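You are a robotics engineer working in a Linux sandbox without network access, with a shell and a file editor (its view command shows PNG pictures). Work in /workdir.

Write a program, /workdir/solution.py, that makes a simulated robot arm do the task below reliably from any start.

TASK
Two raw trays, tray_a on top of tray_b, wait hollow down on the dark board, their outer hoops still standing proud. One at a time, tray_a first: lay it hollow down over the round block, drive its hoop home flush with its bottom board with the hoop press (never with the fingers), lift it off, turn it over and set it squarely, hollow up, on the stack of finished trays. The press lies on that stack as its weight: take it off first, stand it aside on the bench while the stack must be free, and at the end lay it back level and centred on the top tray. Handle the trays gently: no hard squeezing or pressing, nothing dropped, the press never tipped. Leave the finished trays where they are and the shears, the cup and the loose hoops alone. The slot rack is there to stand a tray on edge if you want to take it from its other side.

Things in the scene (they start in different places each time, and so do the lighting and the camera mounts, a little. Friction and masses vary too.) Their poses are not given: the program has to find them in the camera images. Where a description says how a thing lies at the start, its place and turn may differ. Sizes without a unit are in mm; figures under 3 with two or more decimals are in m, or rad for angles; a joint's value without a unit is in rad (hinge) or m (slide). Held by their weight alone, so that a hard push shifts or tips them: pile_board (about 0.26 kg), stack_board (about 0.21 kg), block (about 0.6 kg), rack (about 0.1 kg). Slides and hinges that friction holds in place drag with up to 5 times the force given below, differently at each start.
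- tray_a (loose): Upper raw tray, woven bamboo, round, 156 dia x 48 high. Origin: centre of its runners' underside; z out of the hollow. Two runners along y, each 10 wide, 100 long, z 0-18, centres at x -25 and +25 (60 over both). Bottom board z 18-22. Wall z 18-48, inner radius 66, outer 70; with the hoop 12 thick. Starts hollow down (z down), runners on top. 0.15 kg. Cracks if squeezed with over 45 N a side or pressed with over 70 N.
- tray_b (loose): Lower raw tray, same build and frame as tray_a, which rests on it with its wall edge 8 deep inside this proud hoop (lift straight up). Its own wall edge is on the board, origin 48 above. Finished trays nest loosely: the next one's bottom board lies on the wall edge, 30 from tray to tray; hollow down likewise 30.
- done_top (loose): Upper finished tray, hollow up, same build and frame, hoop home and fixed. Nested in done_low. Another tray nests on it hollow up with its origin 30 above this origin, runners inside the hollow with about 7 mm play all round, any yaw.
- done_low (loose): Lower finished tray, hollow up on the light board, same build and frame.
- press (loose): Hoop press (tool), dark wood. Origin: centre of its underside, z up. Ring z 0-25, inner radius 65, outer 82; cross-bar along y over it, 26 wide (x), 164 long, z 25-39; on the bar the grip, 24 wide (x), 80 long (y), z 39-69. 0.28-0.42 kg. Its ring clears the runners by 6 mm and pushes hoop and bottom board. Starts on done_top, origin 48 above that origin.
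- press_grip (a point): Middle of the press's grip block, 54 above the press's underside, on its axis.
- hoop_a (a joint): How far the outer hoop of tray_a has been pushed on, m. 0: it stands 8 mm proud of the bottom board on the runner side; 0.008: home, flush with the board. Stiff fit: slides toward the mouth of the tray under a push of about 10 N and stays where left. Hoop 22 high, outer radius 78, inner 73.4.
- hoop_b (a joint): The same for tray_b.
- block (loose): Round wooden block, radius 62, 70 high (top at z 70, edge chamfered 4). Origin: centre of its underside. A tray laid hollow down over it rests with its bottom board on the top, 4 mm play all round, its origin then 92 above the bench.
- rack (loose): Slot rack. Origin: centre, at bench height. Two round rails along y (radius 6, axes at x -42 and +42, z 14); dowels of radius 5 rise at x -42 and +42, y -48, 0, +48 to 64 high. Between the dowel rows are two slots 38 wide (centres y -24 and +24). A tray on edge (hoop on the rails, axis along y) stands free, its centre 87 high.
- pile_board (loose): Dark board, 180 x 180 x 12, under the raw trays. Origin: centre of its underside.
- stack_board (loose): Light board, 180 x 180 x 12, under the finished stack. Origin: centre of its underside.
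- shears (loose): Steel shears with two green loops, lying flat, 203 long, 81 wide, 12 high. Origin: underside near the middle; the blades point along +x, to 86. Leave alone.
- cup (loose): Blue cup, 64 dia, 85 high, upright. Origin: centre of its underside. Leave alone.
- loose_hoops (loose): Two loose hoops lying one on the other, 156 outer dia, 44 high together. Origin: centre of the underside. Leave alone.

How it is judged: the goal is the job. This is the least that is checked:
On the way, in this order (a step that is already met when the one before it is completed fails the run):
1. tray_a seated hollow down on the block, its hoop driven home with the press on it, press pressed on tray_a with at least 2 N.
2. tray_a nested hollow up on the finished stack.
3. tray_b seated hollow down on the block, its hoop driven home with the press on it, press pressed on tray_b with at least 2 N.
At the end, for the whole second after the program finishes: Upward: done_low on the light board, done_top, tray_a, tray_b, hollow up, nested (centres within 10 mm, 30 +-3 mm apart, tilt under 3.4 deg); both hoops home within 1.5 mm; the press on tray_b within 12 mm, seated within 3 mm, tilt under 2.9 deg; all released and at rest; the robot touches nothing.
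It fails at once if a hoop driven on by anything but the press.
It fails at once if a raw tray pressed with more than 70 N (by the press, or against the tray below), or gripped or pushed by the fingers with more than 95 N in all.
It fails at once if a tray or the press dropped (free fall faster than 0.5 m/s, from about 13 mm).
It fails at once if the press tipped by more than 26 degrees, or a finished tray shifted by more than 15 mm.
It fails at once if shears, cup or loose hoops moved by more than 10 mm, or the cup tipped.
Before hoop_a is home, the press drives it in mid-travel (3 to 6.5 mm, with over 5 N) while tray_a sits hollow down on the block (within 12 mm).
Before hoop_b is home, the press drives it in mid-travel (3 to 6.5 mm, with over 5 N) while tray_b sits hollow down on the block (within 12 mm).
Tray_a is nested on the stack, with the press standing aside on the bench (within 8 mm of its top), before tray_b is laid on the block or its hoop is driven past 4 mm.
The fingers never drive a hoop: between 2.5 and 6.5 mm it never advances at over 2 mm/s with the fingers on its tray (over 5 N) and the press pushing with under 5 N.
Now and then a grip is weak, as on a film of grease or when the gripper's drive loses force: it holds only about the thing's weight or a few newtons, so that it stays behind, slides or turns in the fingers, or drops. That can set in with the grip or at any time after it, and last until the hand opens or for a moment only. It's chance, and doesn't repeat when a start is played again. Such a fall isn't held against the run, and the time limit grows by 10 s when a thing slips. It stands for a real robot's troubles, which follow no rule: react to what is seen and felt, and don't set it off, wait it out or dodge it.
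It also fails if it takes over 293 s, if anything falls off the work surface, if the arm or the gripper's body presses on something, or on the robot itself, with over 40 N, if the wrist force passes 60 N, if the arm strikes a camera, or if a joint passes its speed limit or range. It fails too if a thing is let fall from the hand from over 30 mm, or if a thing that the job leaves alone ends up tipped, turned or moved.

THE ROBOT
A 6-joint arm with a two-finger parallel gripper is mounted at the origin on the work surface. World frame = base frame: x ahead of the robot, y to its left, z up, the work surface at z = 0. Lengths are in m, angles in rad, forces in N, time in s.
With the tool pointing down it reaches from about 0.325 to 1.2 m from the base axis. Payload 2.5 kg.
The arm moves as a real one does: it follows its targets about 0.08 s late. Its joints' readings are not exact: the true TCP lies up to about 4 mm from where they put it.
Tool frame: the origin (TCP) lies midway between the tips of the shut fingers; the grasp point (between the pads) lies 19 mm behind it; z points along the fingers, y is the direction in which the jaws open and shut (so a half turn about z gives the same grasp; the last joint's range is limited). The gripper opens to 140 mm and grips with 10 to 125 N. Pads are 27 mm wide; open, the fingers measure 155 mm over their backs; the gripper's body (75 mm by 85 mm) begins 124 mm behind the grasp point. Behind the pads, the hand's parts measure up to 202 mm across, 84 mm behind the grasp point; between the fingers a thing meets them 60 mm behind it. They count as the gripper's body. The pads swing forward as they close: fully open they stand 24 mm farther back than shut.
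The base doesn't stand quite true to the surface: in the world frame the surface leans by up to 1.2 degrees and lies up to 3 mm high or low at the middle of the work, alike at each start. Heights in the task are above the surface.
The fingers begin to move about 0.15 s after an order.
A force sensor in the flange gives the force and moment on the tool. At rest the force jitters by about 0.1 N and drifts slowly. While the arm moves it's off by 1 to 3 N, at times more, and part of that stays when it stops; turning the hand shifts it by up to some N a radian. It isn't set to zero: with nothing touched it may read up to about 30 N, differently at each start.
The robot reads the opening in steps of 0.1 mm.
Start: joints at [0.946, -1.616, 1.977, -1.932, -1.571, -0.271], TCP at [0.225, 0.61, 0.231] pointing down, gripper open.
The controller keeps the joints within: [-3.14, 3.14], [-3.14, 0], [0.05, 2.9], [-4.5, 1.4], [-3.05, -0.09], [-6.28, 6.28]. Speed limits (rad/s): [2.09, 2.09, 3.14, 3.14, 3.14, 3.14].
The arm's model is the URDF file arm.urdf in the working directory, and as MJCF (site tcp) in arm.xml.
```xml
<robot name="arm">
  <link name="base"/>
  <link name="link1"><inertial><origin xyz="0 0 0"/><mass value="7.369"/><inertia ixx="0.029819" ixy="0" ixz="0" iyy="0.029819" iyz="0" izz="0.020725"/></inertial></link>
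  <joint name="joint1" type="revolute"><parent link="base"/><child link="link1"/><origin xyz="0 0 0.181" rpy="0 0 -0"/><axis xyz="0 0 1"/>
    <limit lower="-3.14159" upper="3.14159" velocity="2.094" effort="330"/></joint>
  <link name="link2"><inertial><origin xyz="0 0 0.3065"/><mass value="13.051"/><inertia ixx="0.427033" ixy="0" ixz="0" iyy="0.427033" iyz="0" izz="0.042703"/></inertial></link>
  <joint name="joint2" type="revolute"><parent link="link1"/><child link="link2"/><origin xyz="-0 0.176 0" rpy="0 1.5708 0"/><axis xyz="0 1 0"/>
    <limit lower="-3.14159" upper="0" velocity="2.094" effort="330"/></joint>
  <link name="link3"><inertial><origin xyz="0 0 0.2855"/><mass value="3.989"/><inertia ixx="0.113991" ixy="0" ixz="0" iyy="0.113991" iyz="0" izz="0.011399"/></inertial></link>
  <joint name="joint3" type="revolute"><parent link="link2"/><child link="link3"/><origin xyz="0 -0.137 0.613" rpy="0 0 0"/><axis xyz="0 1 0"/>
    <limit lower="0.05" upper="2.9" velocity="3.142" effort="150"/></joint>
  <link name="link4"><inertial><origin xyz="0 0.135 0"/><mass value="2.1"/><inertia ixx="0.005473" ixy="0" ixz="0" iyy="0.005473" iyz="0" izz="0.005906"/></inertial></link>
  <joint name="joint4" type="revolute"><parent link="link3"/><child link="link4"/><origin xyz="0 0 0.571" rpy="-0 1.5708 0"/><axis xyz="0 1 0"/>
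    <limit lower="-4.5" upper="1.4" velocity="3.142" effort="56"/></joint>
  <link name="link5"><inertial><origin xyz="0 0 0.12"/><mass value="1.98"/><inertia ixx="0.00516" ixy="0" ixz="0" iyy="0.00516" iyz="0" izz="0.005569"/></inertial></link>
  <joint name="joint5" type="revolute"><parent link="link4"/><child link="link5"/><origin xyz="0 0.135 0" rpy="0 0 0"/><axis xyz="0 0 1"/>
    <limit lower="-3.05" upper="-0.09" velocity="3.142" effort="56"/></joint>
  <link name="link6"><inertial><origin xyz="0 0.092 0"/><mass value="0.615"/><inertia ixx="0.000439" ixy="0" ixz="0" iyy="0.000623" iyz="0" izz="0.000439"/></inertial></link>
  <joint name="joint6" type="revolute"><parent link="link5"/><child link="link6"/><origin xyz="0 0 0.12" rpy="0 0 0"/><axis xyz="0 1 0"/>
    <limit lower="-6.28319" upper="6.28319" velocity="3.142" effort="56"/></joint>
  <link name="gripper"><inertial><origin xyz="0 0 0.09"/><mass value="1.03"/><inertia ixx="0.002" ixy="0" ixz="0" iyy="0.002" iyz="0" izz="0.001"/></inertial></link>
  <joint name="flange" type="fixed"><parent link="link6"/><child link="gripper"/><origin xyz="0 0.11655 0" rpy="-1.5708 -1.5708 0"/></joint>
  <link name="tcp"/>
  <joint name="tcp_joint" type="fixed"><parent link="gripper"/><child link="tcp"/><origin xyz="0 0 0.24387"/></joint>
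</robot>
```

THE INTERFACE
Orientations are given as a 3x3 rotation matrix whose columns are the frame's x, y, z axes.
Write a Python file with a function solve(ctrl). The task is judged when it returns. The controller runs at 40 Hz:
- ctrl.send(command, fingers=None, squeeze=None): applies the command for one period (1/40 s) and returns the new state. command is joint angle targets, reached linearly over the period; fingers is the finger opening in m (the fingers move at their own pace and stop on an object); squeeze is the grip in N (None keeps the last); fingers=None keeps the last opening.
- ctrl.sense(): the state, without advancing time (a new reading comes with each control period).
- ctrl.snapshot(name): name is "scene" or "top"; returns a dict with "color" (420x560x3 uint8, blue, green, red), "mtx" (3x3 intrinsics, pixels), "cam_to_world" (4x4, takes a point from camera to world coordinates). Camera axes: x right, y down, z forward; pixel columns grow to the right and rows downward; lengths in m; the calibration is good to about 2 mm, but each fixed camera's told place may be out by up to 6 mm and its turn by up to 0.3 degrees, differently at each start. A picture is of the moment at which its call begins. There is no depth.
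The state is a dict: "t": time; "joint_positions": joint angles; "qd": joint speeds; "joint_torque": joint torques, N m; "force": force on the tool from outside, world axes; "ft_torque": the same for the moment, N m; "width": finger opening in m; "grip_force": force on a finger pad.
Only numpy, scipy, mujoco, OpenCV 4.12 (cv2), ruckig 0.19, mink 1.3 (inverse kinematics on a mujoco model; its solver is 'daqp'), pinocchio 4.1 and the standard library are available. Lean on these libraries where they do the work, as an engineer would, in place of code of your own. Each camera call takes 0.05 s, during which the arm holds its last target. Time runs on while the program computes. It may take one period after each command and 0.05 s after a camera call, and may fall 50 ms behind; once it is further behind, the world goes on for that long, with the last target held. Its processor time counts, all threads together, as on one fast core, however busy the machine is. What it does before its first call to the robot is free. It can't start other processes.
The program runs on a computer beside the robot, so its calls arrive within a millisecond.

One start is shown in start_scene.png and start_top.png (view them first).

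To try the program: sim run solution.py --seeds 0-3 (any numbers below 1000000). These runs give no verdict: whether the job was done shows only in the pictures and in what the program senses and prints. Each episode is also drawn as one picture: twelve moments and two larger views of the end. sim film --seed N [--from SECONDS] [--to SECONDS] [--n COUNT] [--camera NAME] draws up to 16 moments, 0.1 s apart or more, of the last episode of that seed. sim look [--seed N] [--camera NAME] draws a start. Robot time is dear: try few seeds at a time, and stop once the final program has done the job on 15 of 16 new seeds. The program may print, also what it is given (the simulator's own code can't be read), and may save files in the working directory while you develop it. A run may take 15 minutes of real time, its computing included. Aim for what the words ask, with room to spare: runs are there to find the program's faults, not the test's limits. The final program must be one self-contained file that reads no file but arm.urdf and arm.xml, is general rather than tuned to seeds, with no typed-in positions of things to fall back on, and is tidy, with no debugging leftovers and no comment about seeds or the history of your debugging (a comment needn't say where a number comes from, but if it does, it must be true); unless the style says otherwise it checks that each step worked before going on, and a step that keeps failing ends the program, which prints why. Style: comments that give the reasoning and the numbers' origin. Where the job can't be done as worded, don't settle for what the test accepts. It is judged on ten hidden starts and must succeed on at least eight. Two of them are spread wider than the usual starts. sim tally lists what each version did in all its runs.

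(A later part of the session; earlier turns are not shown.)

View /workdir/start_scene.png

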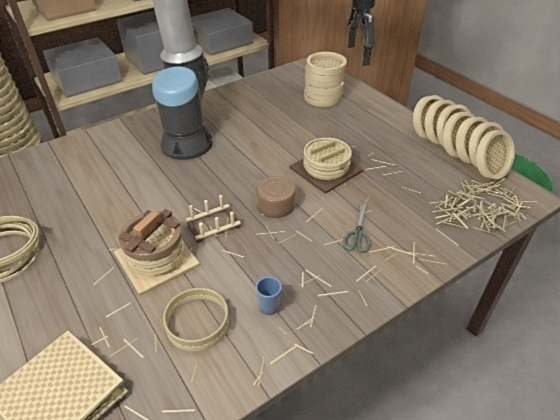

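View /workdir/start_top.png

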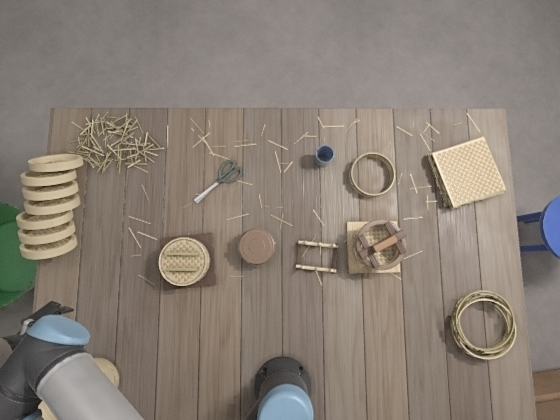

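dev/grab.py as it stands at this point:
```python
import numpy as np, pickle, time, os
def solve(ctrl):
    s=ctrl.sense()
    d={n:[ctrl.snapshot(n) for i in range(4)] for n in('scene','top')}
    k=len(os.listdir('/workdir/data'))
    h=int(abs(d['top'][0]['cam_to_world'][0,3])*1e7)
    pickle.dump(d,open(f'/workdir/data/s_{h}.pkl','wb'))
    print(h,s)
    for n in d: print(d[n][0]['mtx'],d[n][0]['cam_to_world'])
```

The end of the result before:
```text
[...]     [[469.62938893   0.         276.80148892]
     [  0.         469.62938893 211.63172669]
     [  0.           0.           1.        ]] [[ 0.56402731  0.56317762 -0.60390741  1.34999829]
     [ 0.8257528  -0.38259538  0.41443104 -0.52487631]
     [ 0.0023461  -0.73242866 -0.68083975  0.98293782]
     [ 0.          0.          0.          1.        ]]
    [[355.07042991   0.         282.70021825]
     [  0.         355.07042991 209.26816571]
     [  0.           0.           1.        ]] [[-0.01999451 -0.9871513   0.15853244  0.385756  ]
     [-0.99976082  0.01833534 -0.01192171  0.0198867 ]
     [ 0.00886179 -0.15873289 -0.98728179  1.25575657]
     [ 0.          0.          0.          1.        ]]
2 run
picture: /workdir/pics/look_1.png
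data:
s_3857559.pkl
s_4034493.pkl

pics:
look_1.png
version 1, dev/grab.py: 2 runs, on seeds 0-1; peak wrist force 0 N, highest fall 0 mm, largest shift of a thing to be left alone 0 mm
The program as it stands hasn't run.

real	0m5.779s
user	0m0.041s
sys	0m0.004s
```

```bash
cd /workdir; mv data/s_4034493.pkl data/s0.pkl; mv data/s_3857559.pkl data/s1.pkl; python3 -c "
import pickle,cv2,numpy as np
d=pickle.load(open('data/s0.pkl','rb'))
t=np.mean([x['color'] for x in d['top']],0).astype('uint8');s=np.mean([x['color'] for x in d['scene']],0).astype('uint8')
print(np.std([x['color'] for x in d['top']],0).mean())
a=cv2.resize(t[190:310,130:430],None,fx=5,fy=5,interpolation=cv2.INTER_CUBIC)
b=cv2.resize(s[120:310,90:390],None,fx=5,fy=5,interpolation=cv2.INTER_CUBIC)
cv2.imwrite('pics/z.png',np.vstack([a,b]))
"
```

View /workdir/pics/z.png

View /workdir/pics/look_1.png

```text
1.0573033097668532
```

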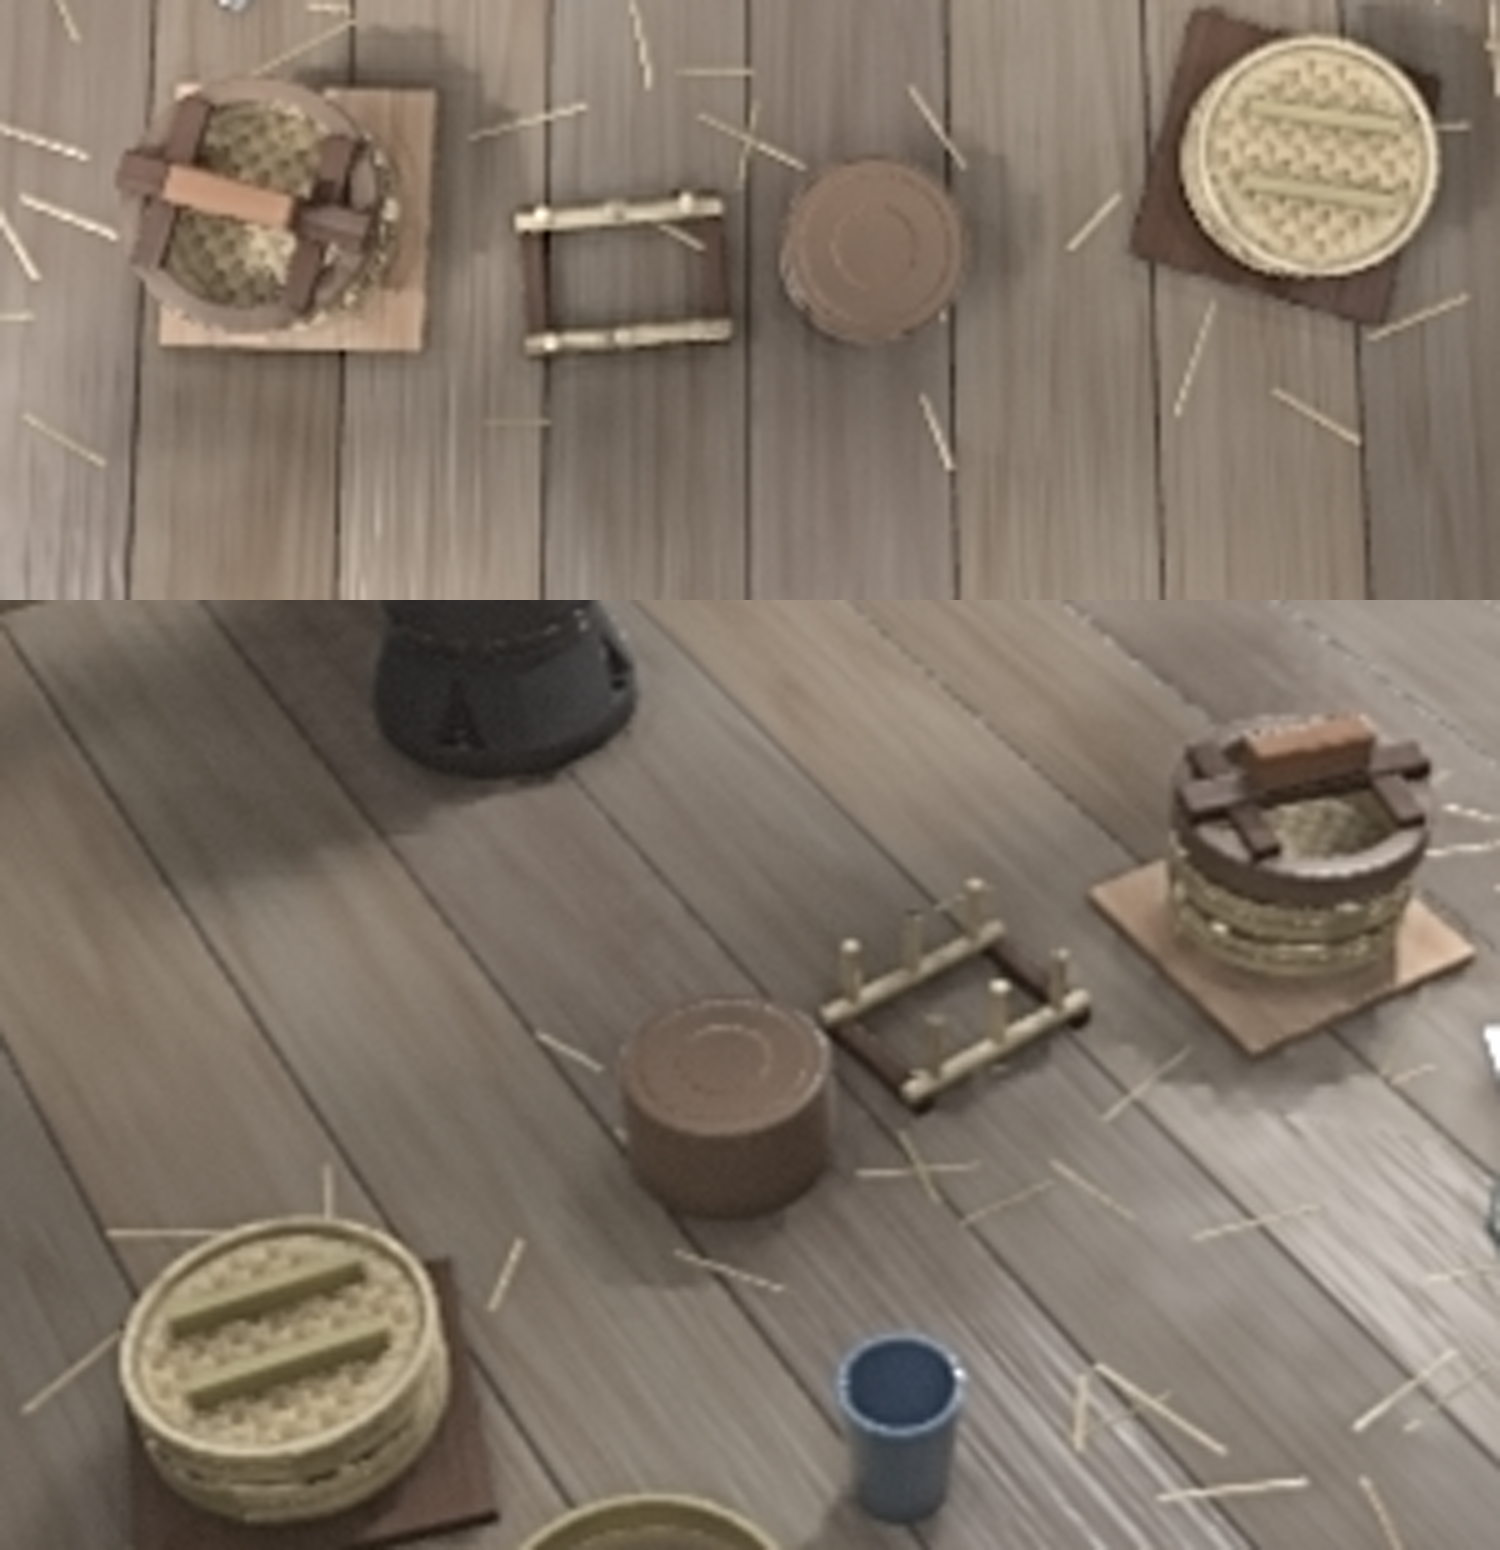

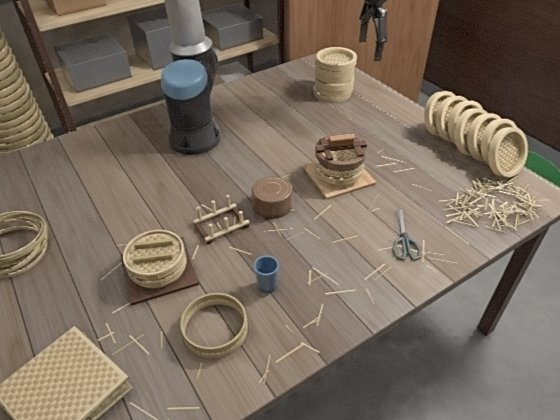

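```bash
cd /workdir; cat > dev/grab.py <<'E'
import numpy as np, pickle
def solve(ctrl):
    d={n:[ctrl.snapshot(n) for i in range(2)] for n in('scene','top')}
    h=int(abs(d['top'][0]['cam_to_world'][0,3])*1e7)
    pickle.dump(d,open(f'/workdir/data/s_{h}.pkl','wb'))
    print('ID',h)
E
sim run dev/grab.py --seeds 2-31 > /tmp/o.txt; python3 - <<'E'
import re,os,pickle,cv2,numpy as np
t=open('/tmp/o.txt').read()
for s,h in re.findall(r'seed (\d+):.*?ID (\d+)',t,re.S): os.rename(f'data/s_{h}.pkl',f'data/s{s}.pkl')
ims=[pickle.load(open(f'data/s{i}.pkl','rb'))['top'][0]['color'][120:330,90:470] for i in range(32)]
cv2.imwrite('pics/z.png',np.vstack([np.hstack(ims[i*4:i*4+4]) for i in range(8)]))
E
```

View /workdir/pics/z.png

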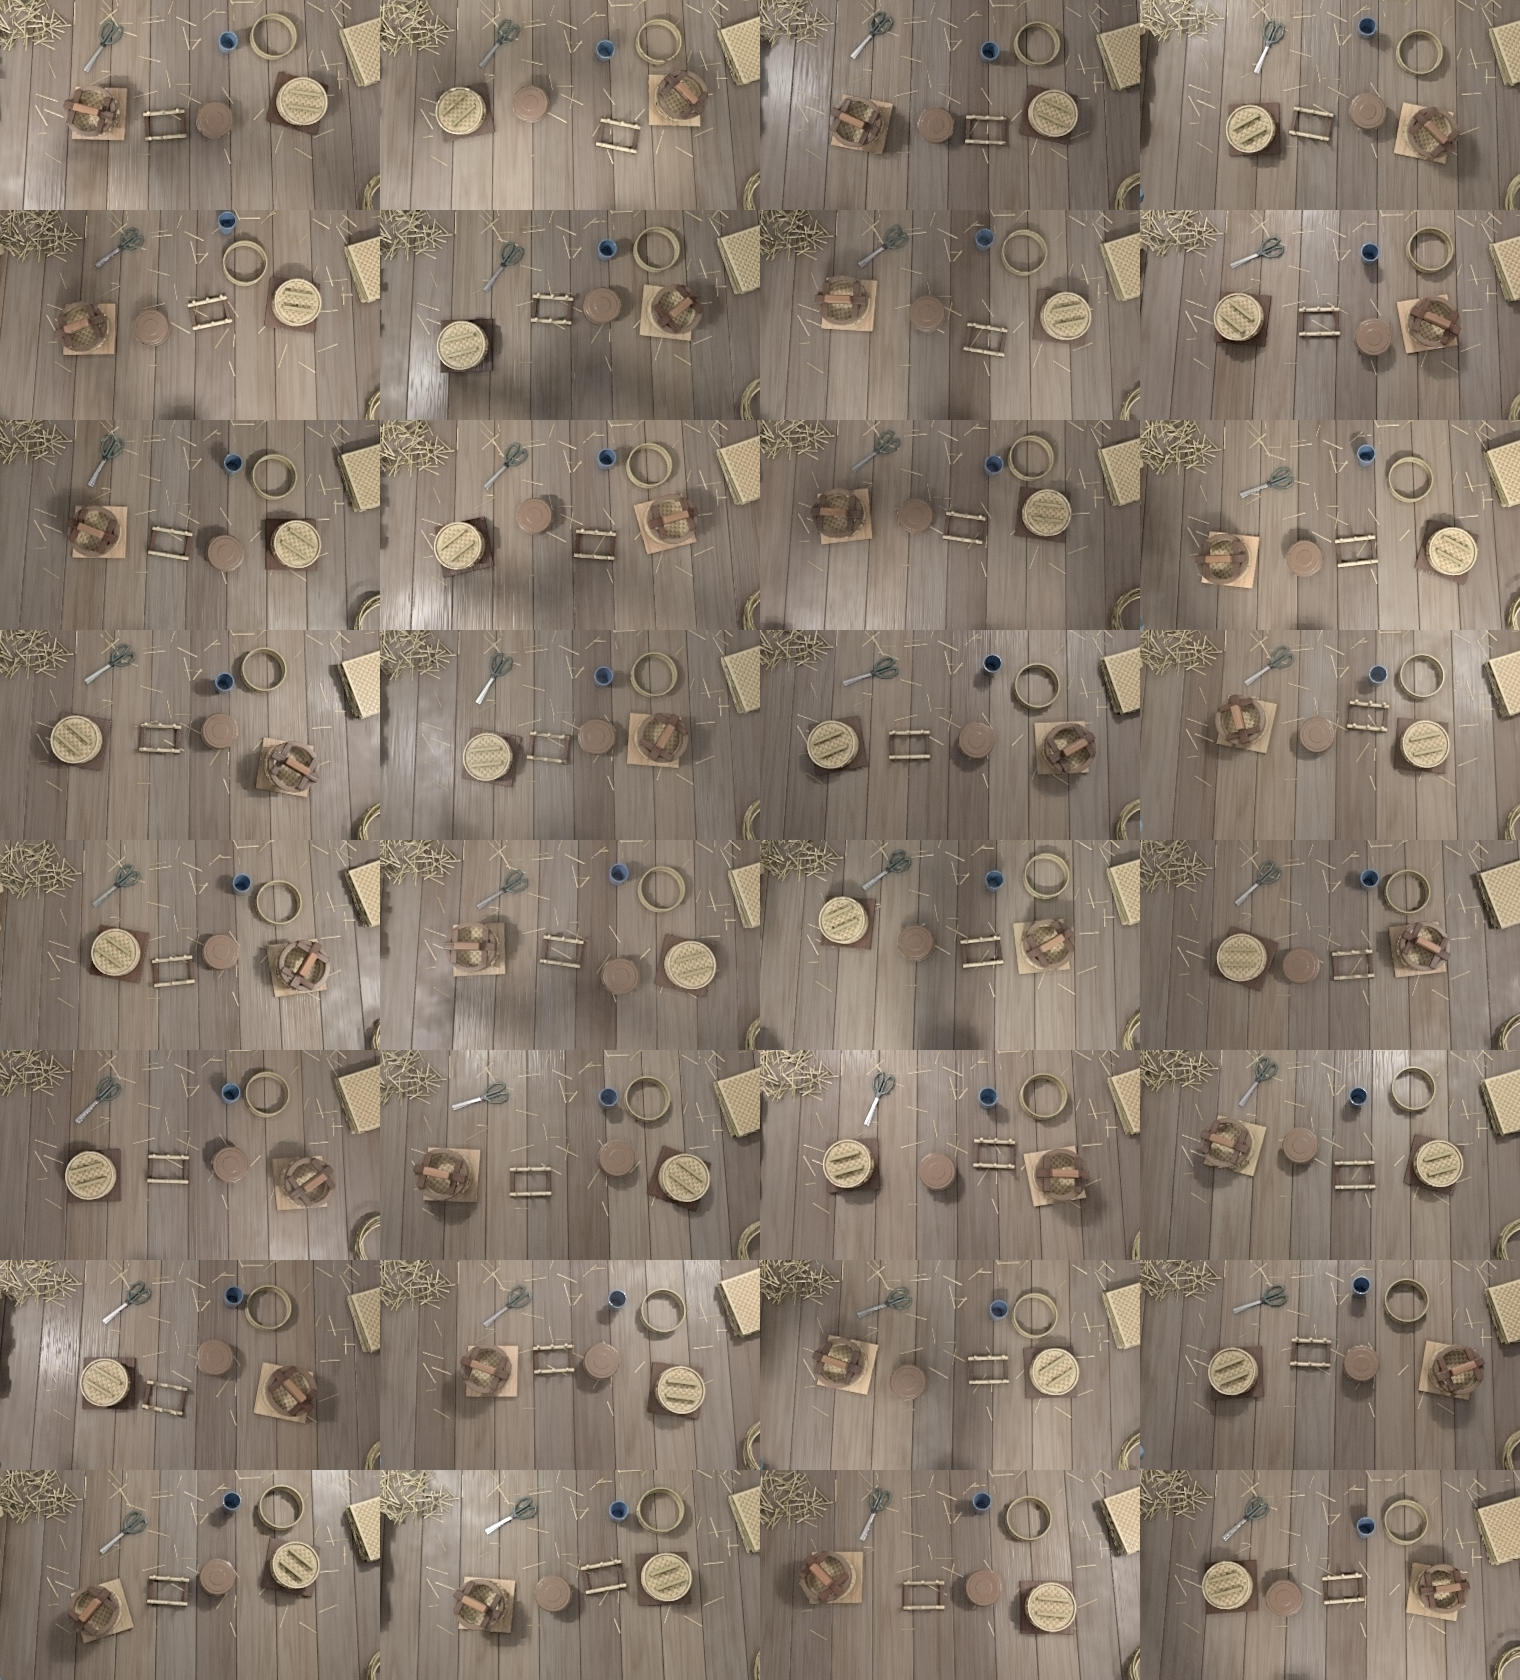

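```bash
cd /workdir; cat > dev/probe.py <<'E'
import numpy as np, pickle, mujoco, mink, ruckig, time
from scipy.spatial.transform import Rotation as Rot
m=mujoco.MjModel.from_xml_path('arm.xml'); cfg=mink.Configuration(m)
task=mink.FrameTask('tcp','site',1.0,0.3)
def fk(q):
    cfg.update(q); return cfg.get_transform_frame_to_world('tcp','site').as_matrix()
def ik(T,q):
    cfg.update(q); task.set_target(mink.SE3.from_matrix(T))
    for i in range(30):
        if np.abs(task.compute_error(cfg)).max()<1e-5: break
        cfg.integrate_inplace(mink.solve_ik(cfg,[task],1.0,'daqp',1e-6,limits=[]),1.0)
    return cfg.q.copy()
def P(p,yaw=0,pitch=0):
    T=np.eye(4);T[:3,3]=p;T[:3,:3]=(Rot.from_euler('ZY',[yaw,np.pi-pitch])).as_matrix();return T
def solve(ctrl):
    q=ctrl.sense()['joint_positions'];log=[];shots=[]
    print(fk(q).round(3))
    def step(qq,**k):
        nonlocal q;q=qq;s=ctrl.send(q,**k);log.append((s,fk(s['joint_positions'])));return s
    def wait(t,**k):
        for i in range(int(t*40)): s=step(q,**k)
        return s
    def move(T,v=.3,guard=None):
        T0=fk(q);d=T[:3,3]-T0[:3,3];r=Rot.from_matrix(T[:3,:3]@T0[:3,:3].T).as_rotvec()
        L=max(np.linalg.norm(d)/v,np.linalg.norm(r)/1.0,1e-3)
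        i=ruckig.InputParameter(1);i.target_position=[1];i.max_velocity=[1/L];i.max_acceleration=[3/L];i.max_jerk=[20/L]
        tr=ruckig.Trajectory(1);ruckig.Ruckig(1).calculate(i,tr)
        for t in np.arange(.025,tr.duration+.025,.025):
            s=tr.at_time(min(t,tr.duration))[0][0];X=np.eye(4);X[:3,3]=T0[:3,3]+s*d;X[:3,:3]=Rot.from_rotvec(r*s).as_matrix()@T0[:3,:3]
            st=step(ik(X,q))
            if guard and guard(st): return st
    def shot():
        s=wait(.4);shots.append((s,fk(s['joint_positions']),{n:ctrl.snapshot(n) for n in('top','scene')}))
    move(P([.4,.45,.25],0,0));print(q)
    move(P([.72,.1,.25],0,0));move(P([.72,.1,.05],0,0));shot()
    for w in(.1,.06,.03,0):
        wait(.8,fingers=w,squeeze=20);shot()
    move(P([.72,.1,.15],0,1.0))
    for w in(0,.03,.06,.14):
        wait(1,fingers=w);shot()
    move(P([.72,.1,.2],0,0));wait(.1,fingers=0.03)
    move(P([.72,.1,.1],np.pi/4,0));shot();move(P([.72,.1,.1],-np.pi/4,0));shot()
    for p in([.72,.1],[.72,.45],[.36,.4],[.36,0],[.38,-.4],[.70,-.13]):
        move(P([*p,.2]));move(P([*p,.02]));wait(.4);f0=np.mean([l[0]['force'] for l in log[-6:]],0)
        st=move(P([*p,-.02]),.012,lambda s:s['force'][2]-f0[2]>4)
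        print(p,log[-1][1][2,3],[round(l[0]['force'][2]-f0[2],1) for l in log[-5:]]);s=wait(.3);print(s['force']-f0,log[-1][1][2,3],fk(q)[2,3]);move(P([*p,.01]),.1);shot()
        move(P([*p,.2]))
    pickle.dump((log,shots),open('/workdir/data/probe.pkl','wb'))
E
time sim run dev/probe.py --seeds 0; python3 -c "import matplotlib; print(matplotlib.__version__)"
```

```text
seed 0: ran (72.52 s, 0.14 s of it while the program computed)
  peaks (forces smoothed over 0.04 s; joint_speed as a share of its limit): {'wrist_N': 49.33, 'joint_speed': 0.66}
  printed:
    [[ 0.346  0.938 -0.     0.225]
     [ 0.938 -0.346 -0.     0.61 ]
     [-0.    -0.    -1.     0.231]
     [ 0.     0.     0.     1.   ]]
    [ 0.55097466 -1.71210373  2.02814084 -1.88683886 -1.57079946 -2.59061267]
    [0.72, 0.1] 0.001304520237939838 [np.float64(0.7), np.float64(0.1), np.float64(0.2), np.float64(0.3), np.float64(4.6)]
    [-10.68048392  -0.04660871  19.22364589] 0.0010907246955483563 0.000400600903193854
    [0.72, 0.45] -0.0028352899051033997 [np.float64(-0.0), np.float64(0.1), np.float64(0.0), np.float64(1.1), np.float64(11.8)]
    [-10.20040516  -4.21873977  18.21999879] -0.0028687320147108286 -0.0037994058447207713
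    [0.36, 0.4] -0.006741026733254524 [np.float64(-0.0), np.float64(-0.0), np.float64(-0.1), np.float64(1.0), np.float64(18.5)]
    [-18.4895069   -9.80006418  42.75422326] -0.006899534708801891 -0.007699378934975437
    [0.36, 0] -0.001991827980616423 [np.float64(0.0), np.float64(-0.3), np.float64(0.1), np.float64(0.1), np.float64(7.1)]
    [-21.6589103    6.7057536   42.43322738] -0.002291569100526608 -0.0028993320174449666
    [0.38, -0.4] 0.003997361259647475 [np.float64(0.1), np.float64(0.4), np.float64(-0.0), np.float64(0.2), np.float64(4.9)]
    [-6.90346314  9.3064299  24.37340945] 0.0037507487452340393 0.003100619537152599
    [0.7, -0.13] 0.004007436539125747 [np.float64(0.2), np.float64(0.1), np.float64(0.2), np.float64(0.2), np.float64(6.2)]
    [-10.77950771   2.70117807  19.67122559] 0.003802667213539307 0.003100602140228531
seed 0 drawn, picture: /workdir/pics/film_33_0.png
1 run

real	1m52.315s
user	0m0.039s
sys	0m0.013s
Traceback (most recent call last):
  File "<string>", line 1, in <module>
    import matplotlib; print(matplotlib.__version__)
    ^^^^^^^^^^^^^^^^^
ModuleNotFoundError: No module named 'matplotlib'
```

```bash
cd /workdir; python3 - <<'E'
import pickle,cv2,numpy as np
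log,shots=pickle.load(open('data/probe.pkl','rb'))
def pr(c,p):
    T=np.linalg.inv(c['cam_to_world']);x=c['mtx']@(T[:3,:3]@p+T[:3,3]);return x[:2]/x[2]
t=[]
for i,n in [(0,'scene'),(2,'scene'),(3,'scene'),(4,'scene'),(5,'top'),(6,'top'),(7,'top'),(8,'top'),(6,'scene'),(9,'scene'),(10,'scene'),(2,'top')]:
    s,T,c=shots[i];u=pr(c[n],T[:3,3]-.08*T[:3,2]).astype(int);print(s['width'],s['grip_force'])
    t.append(cv2.resize(c[n]['color'][u[1]-50:u[1]+50,u[0]-50:u[0]+50],None,fx=4.5,fy=4.5,interpolation=cv2.INTER_CUBIC))
cv2.imwrite('pics/z.png',np.vstack([np.hstack(t[i*4:i*4+4]) for i in range(3)]))
F=np.array([l[0]['force'] for l in log]);M=np.array([l[0]['ft_torque'] for l in log]);W=np.array([l[0]['width'] for l in log]);Z=np.array([l[1][2,3] for l in log])
im=np.full((900,len(F)//2+1,3),255,'uint8')
for y in range(0,900,40):im[y]=225
for k,c in enumerate([(0,0,255),(0,160,0),(255,0,0)]):
    cv2.polylines(im,[np.c_[np.arange(len(F))/2,240-40*(F-F[0])[:,k]].astype('int32')],0,c)
    cv2.polylines(im,[np.c_[np.arange(len(F))/2,560-400*np.clip((M-M[0])[:,k],-.4,.4)].astype('int32')],0,c)
cv2.polylines(im,[np.c_[np.arange(len(F))/2,880-1000*W].astype('int32')],0,(0,0,0))
cv2.polylines(im,[np.c_[np.arange(len(F))/2,880-600*Z].astype('int32')],0,(200,0,200))
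cv2.imwrite('pics/p.png',im)
i=np.argmax(W<.139);print(W[i-3:i+30])
E
```

View /workdir/pics/z.png

View /workdir/pics/p.png

```text
0.13999999999999999 0.0
0.060059999999999995 0.0
0.029959999999999997 0.0
0.0 0.0
0.0 0.0
0.029959999999999997 0.0
0.060059999999999995 0.0
0.13999999999999999 0.0
0.029959999999999997 0.0
0.029959999999999997 0.0
0.029959999999999997 0.0
0.060059999999999995 0.0
[0.14    0.14    0.14    0.13594 0.13006 0.1239  0.11774 0.11144 0.10514
 0.10094 0.1001  0.09996 0.09996 0.09996 0.09996 0.09996 0.09996 0.09996
 0.09996 0.09996 0.09996 0.09996 0.09996 0.09996 0.09996 0.09996 0.09996
 0.09996 0.09996 0.09996 0.09996 0.09996 0.09996]
```

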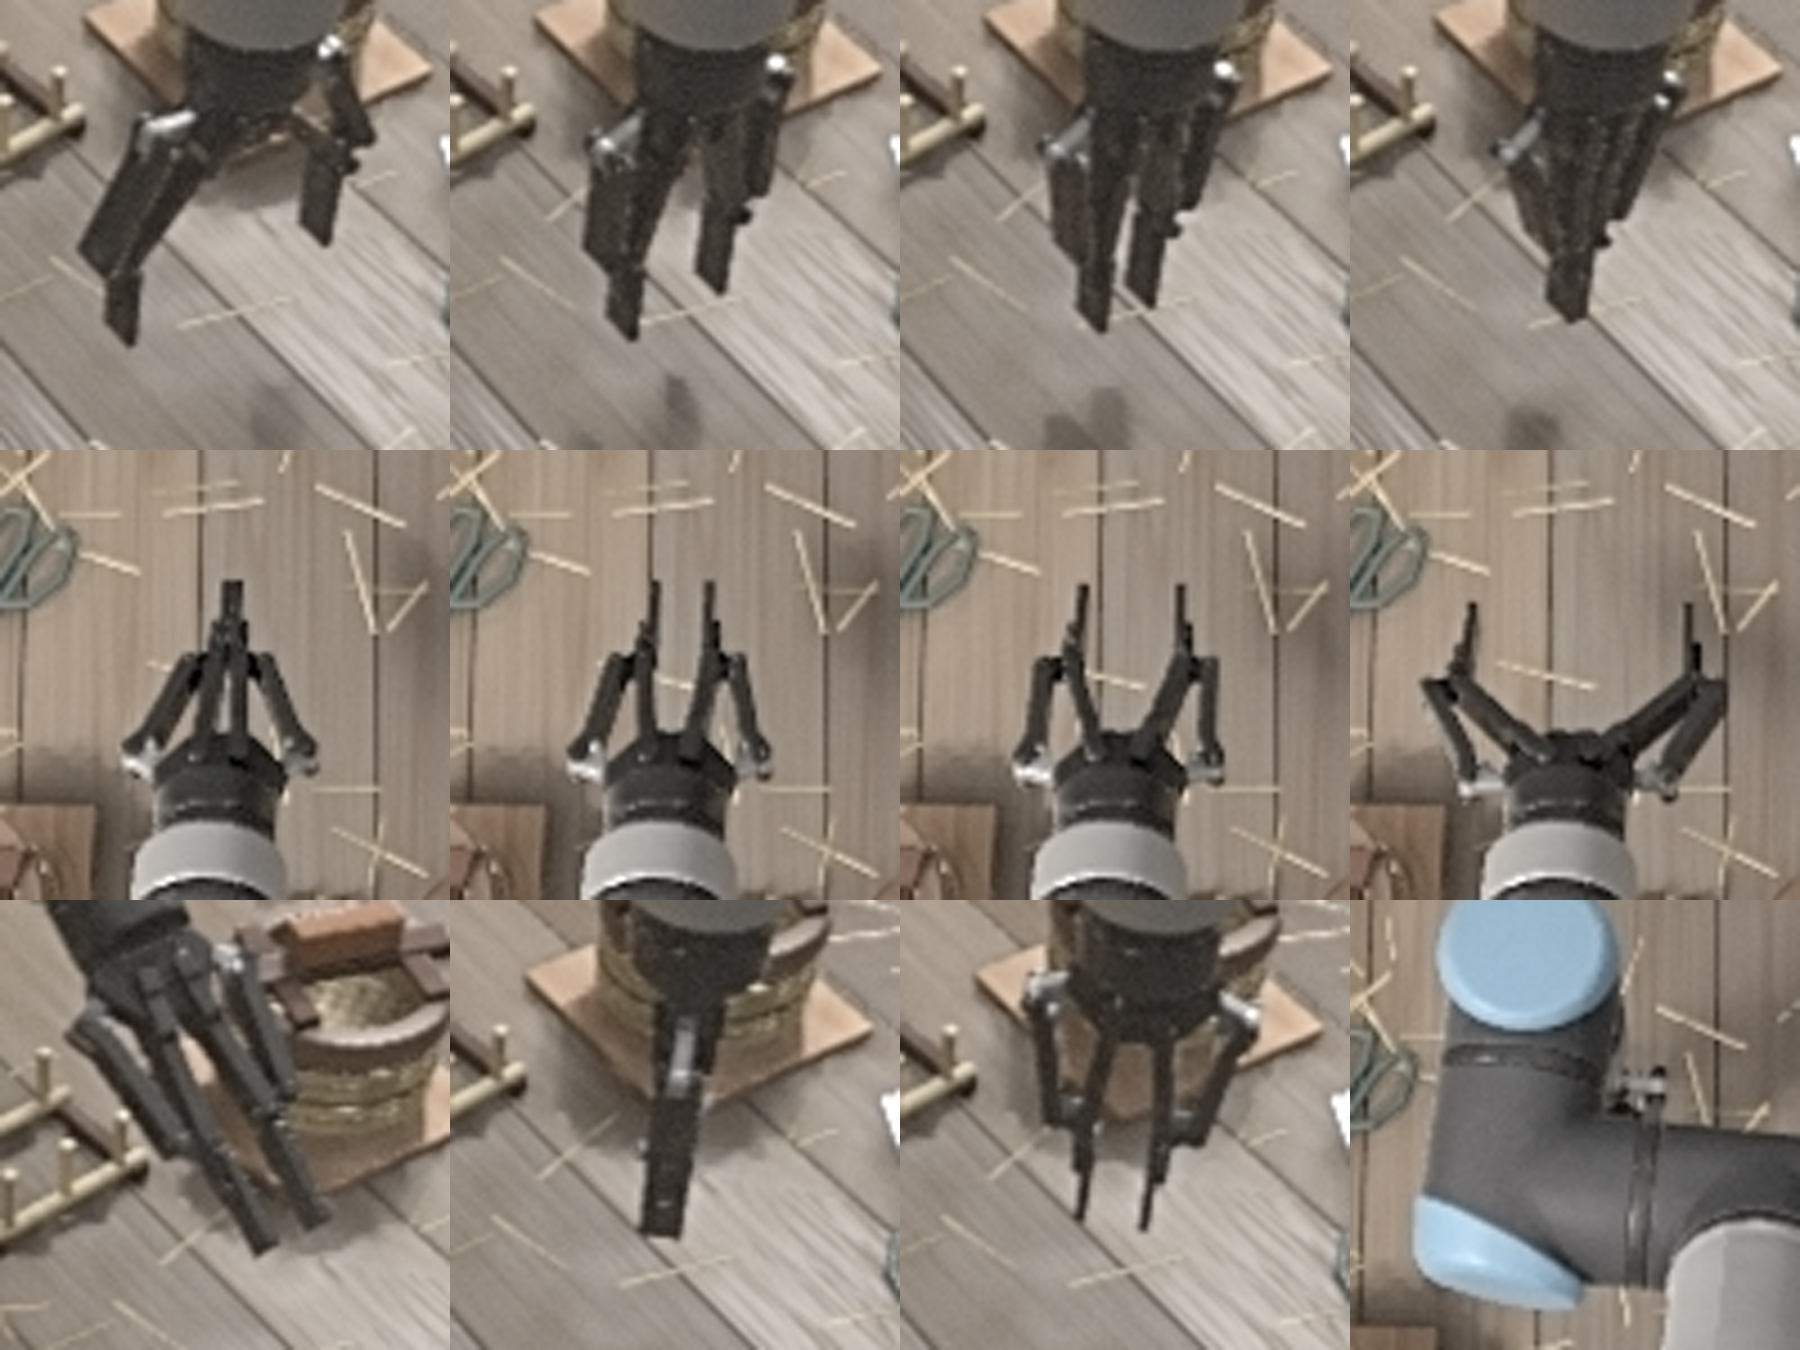

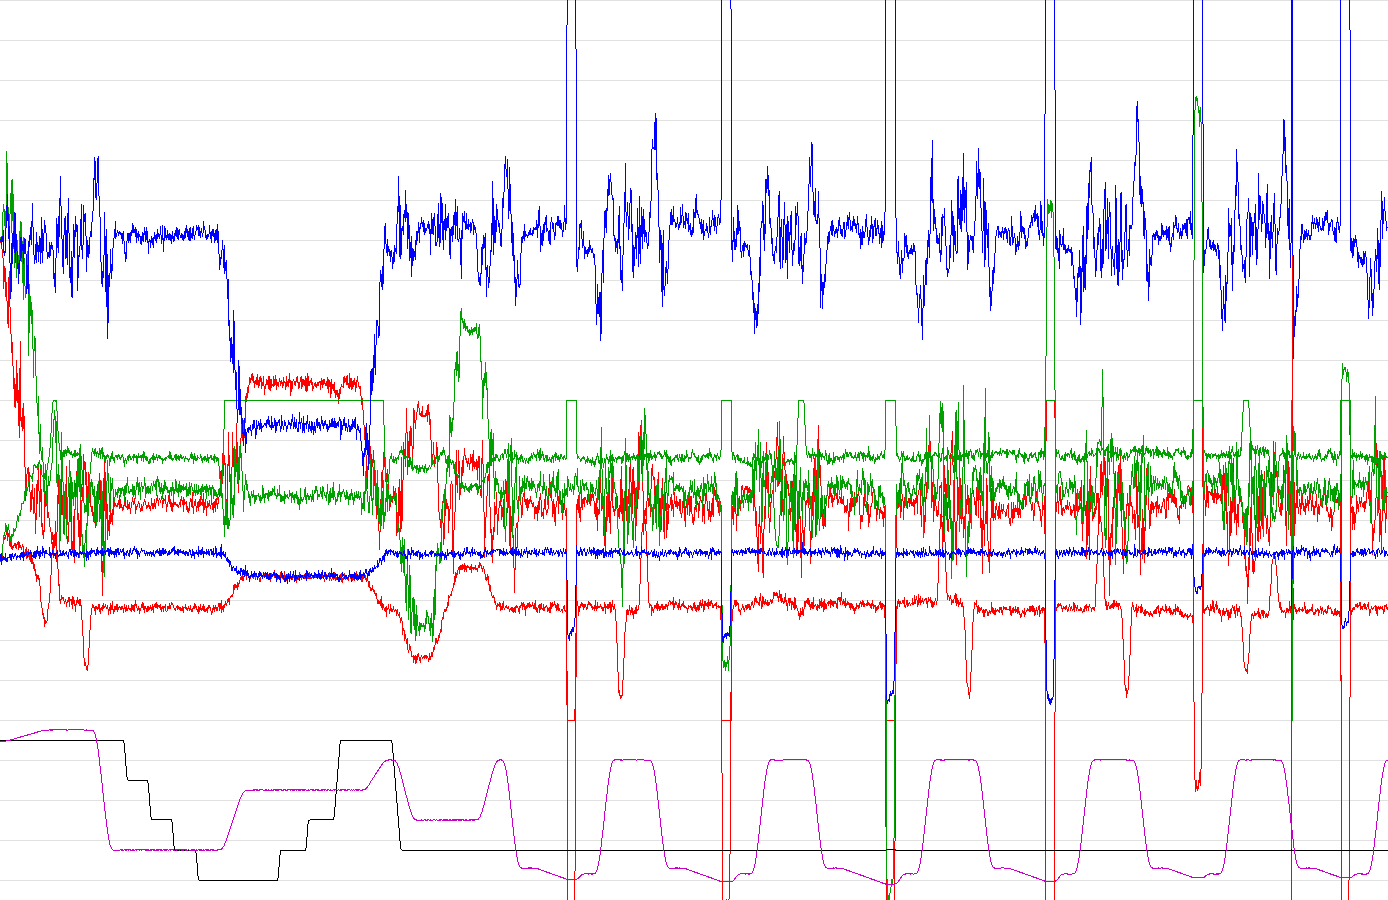

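```bash
cd /workdir; python3 - <<'E'
import pickle,cv2,numpy as np
rows=[]
for i in(1,13,10):
  d=pickle.load(open(f'data/s{i}.pkl','rb'))
  for n,sl in(('top',np.s_[140:300,130:430]),('scene',np.s_[130:310,100:400])):
    t=d[n][0]['color'][sl];L=np.log(t.astype('f4')+10)
    y=L[...,1]-L[...,0];r=L[...,2]-L[...,1]
    g=lambda a:cv2.cvtColor(np.clip(a,0,255).astype('uint8'),cv2.COLOR_GRAY2BGR)
    rows.append(np.hstack([t,g(y*600),g(r*600),g((y-r)*600+80)]))
cv2.imwrite('pics/z.png',cv2.resize(np.vstack(rows),None,fx=1.6,fy=1.6,interpolation=cv2.INTER_CUBIC))
# rectified rack / press
def rect(c,ctr,z,h=.11,res=.0005):
    T=np.linalg.inv(c['cam_to_world']);g=np.arange(h,-h,-res);X,Y=np.meshgrid(ctr[0]+g,ctr[1]+g,indexing='ij')
    p=np.stack([X,Y,0*X+z],-1)@T[:3,:3].T+T[:3,3];u=p@c['mtx'].T;u=(u[...,:2]/u[...,2:]).astype('f4')
    return cv2.remap(c['color'],u,None,cv2.INTER_CUBIC)
d=pickle.load(open('data/s0.pkl','rb'))
cv2.imwrite('pics/p.png',np.vstack([np.hstack([rect(d[n][0],c,z) for c,z in(([.465,.08],.014),([.5,.31],.122),([.54,-.37],.08),([.485,-.08],.07))]) for n in('top','scene')]))
E
```

View /workdir/pics/z.png

View /workdir/pics/p.png

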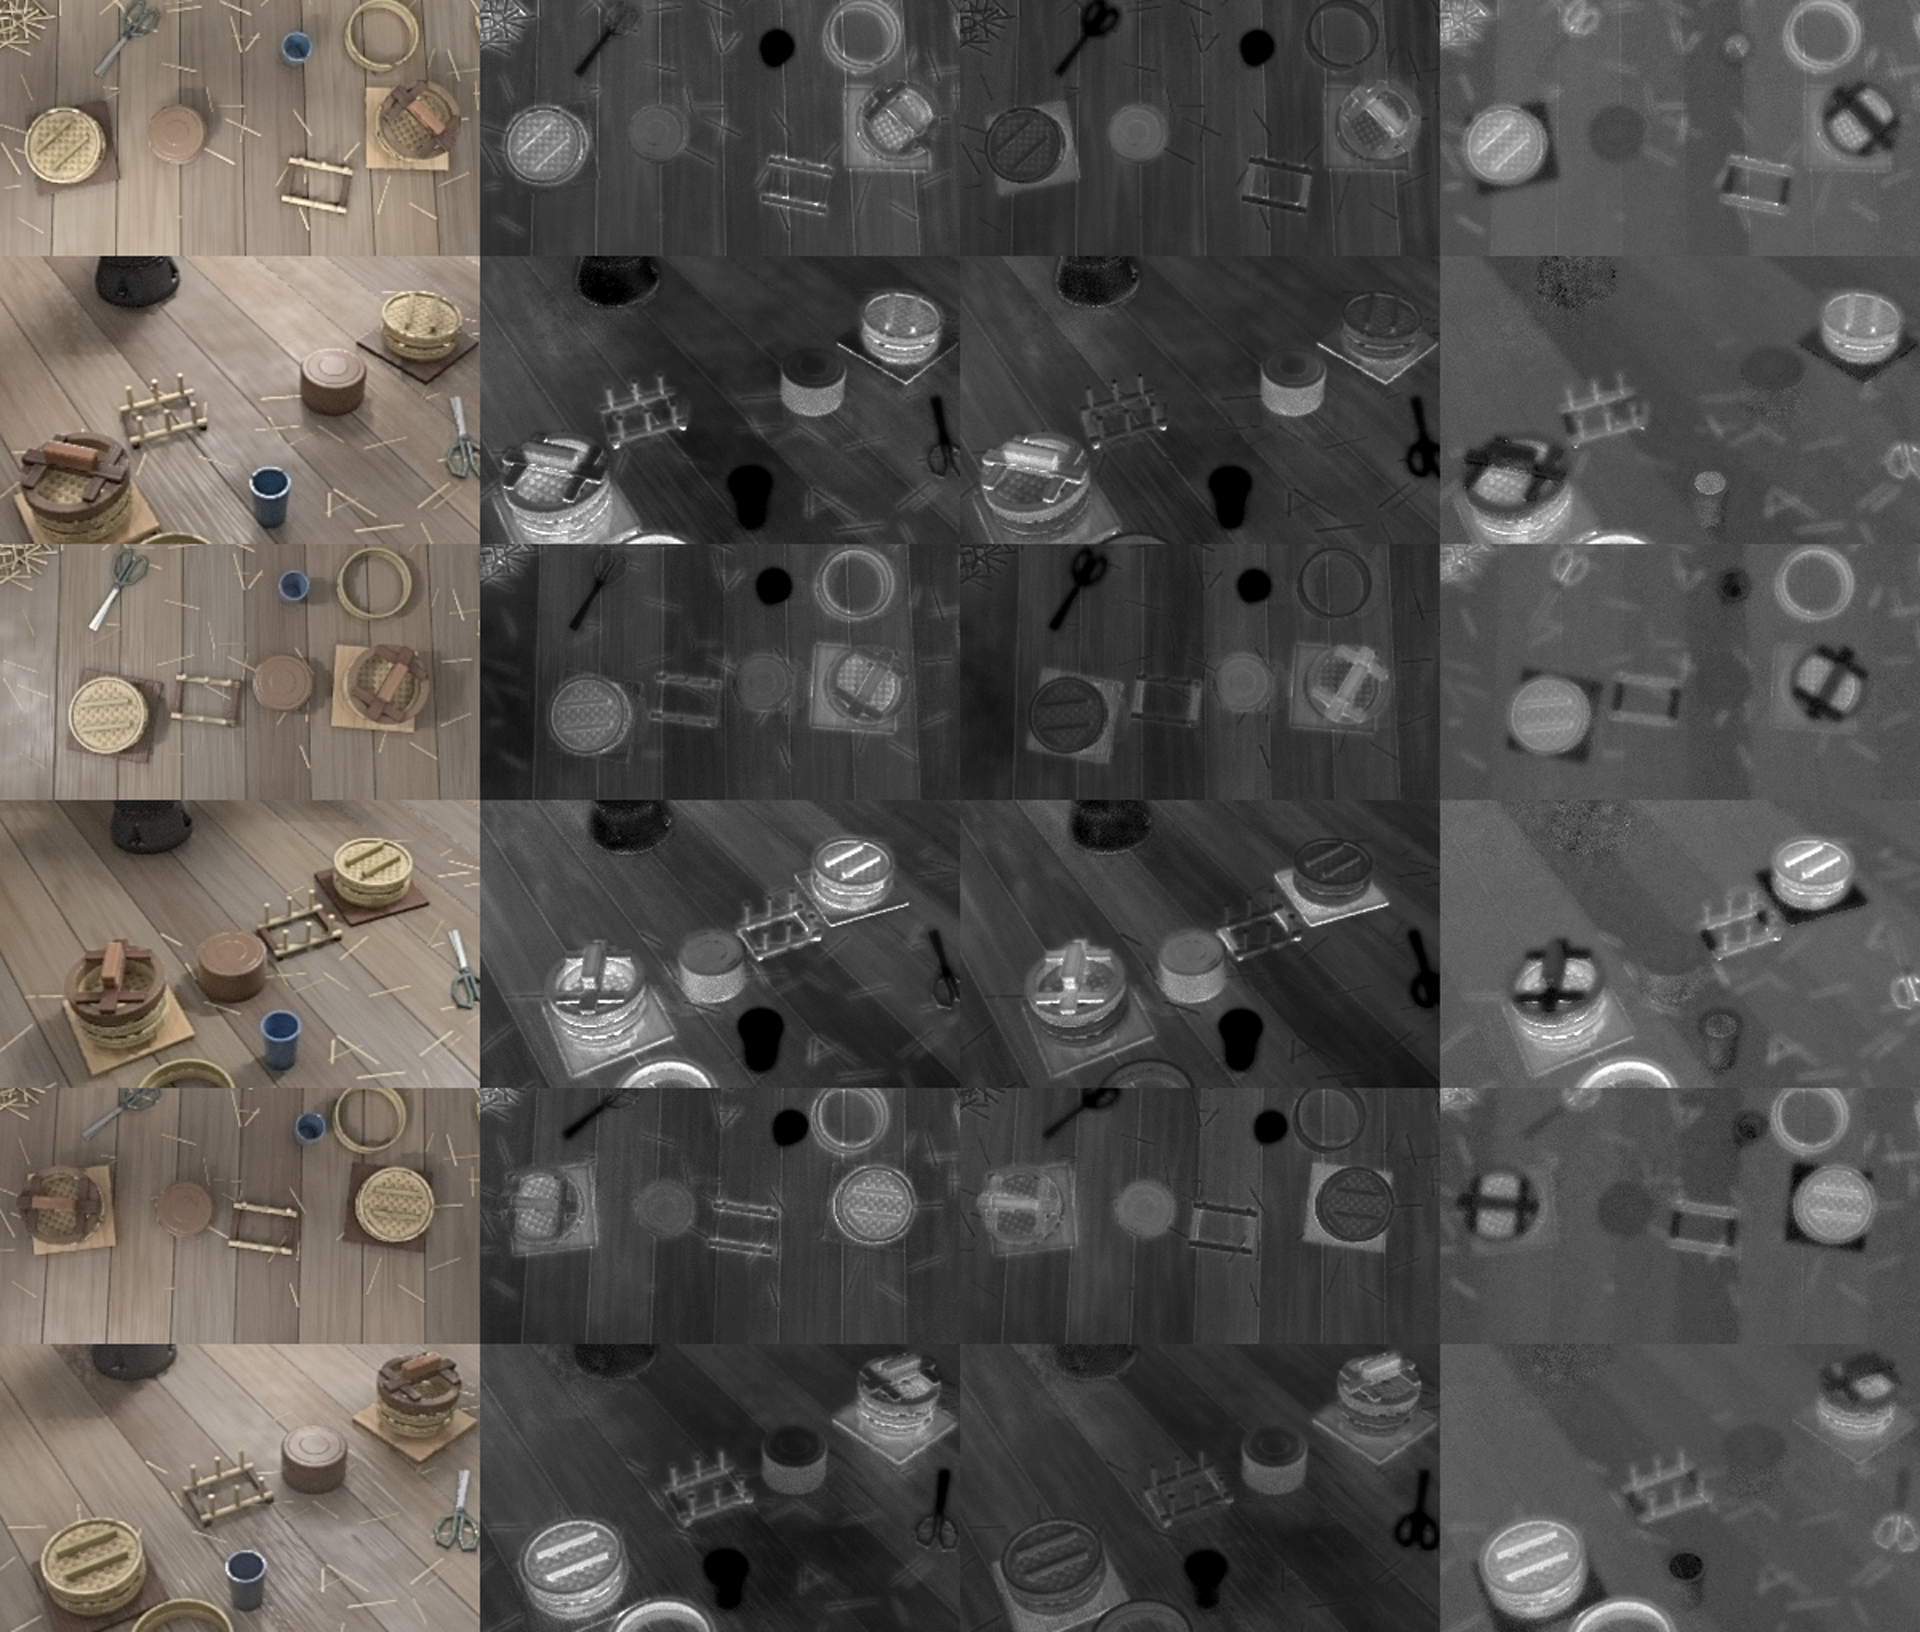

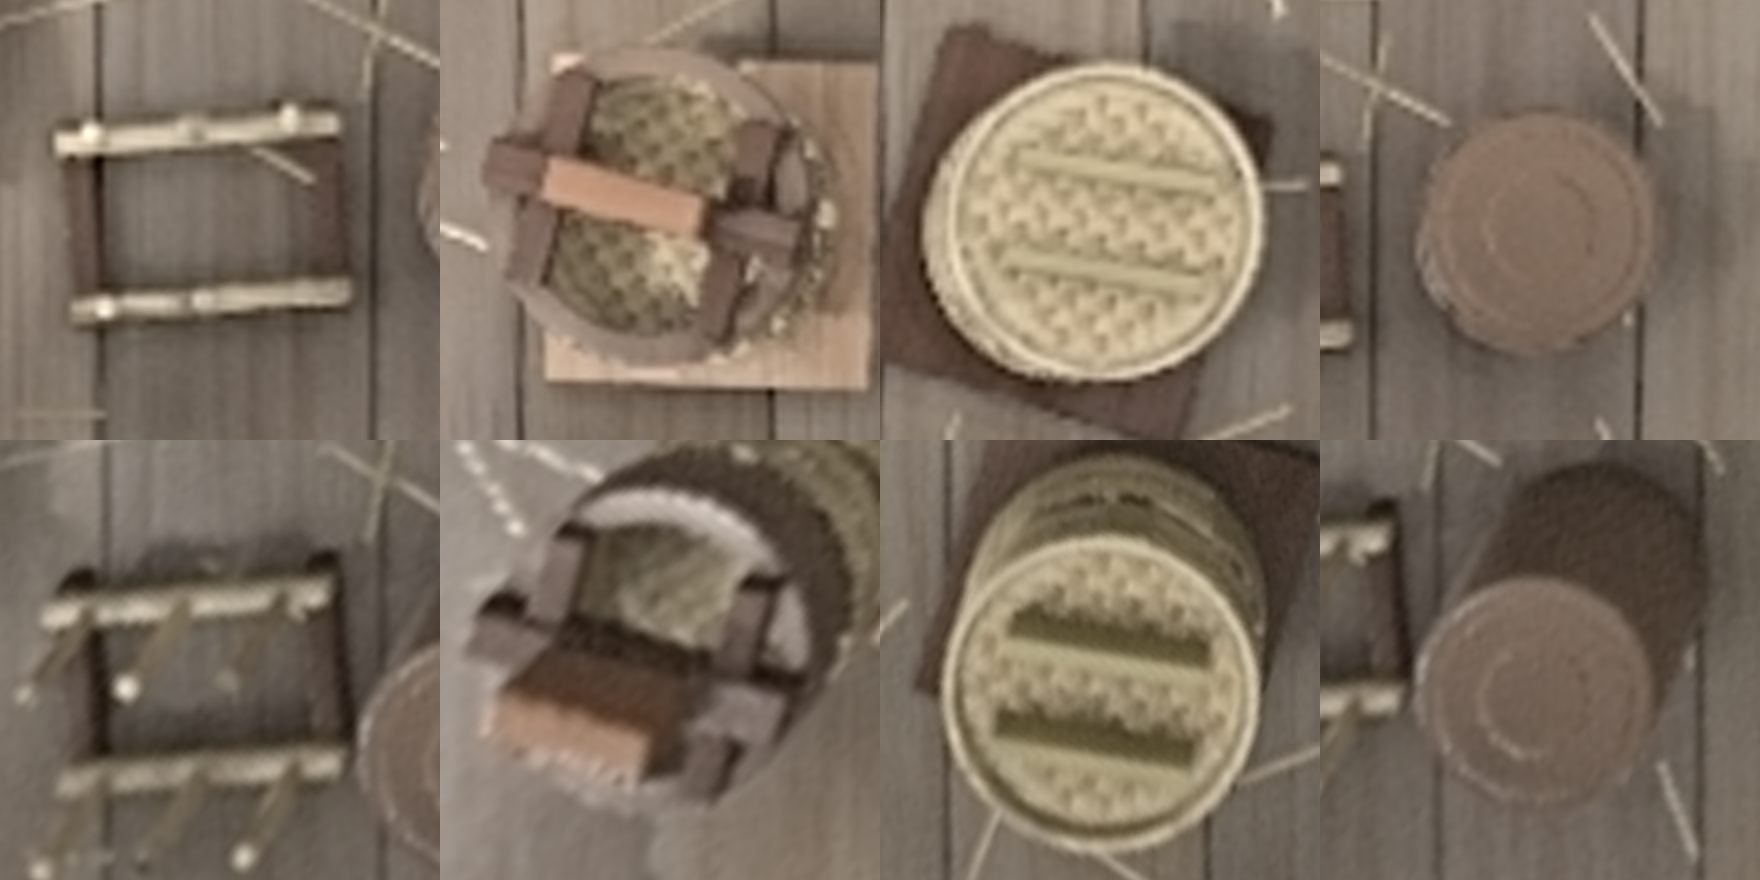

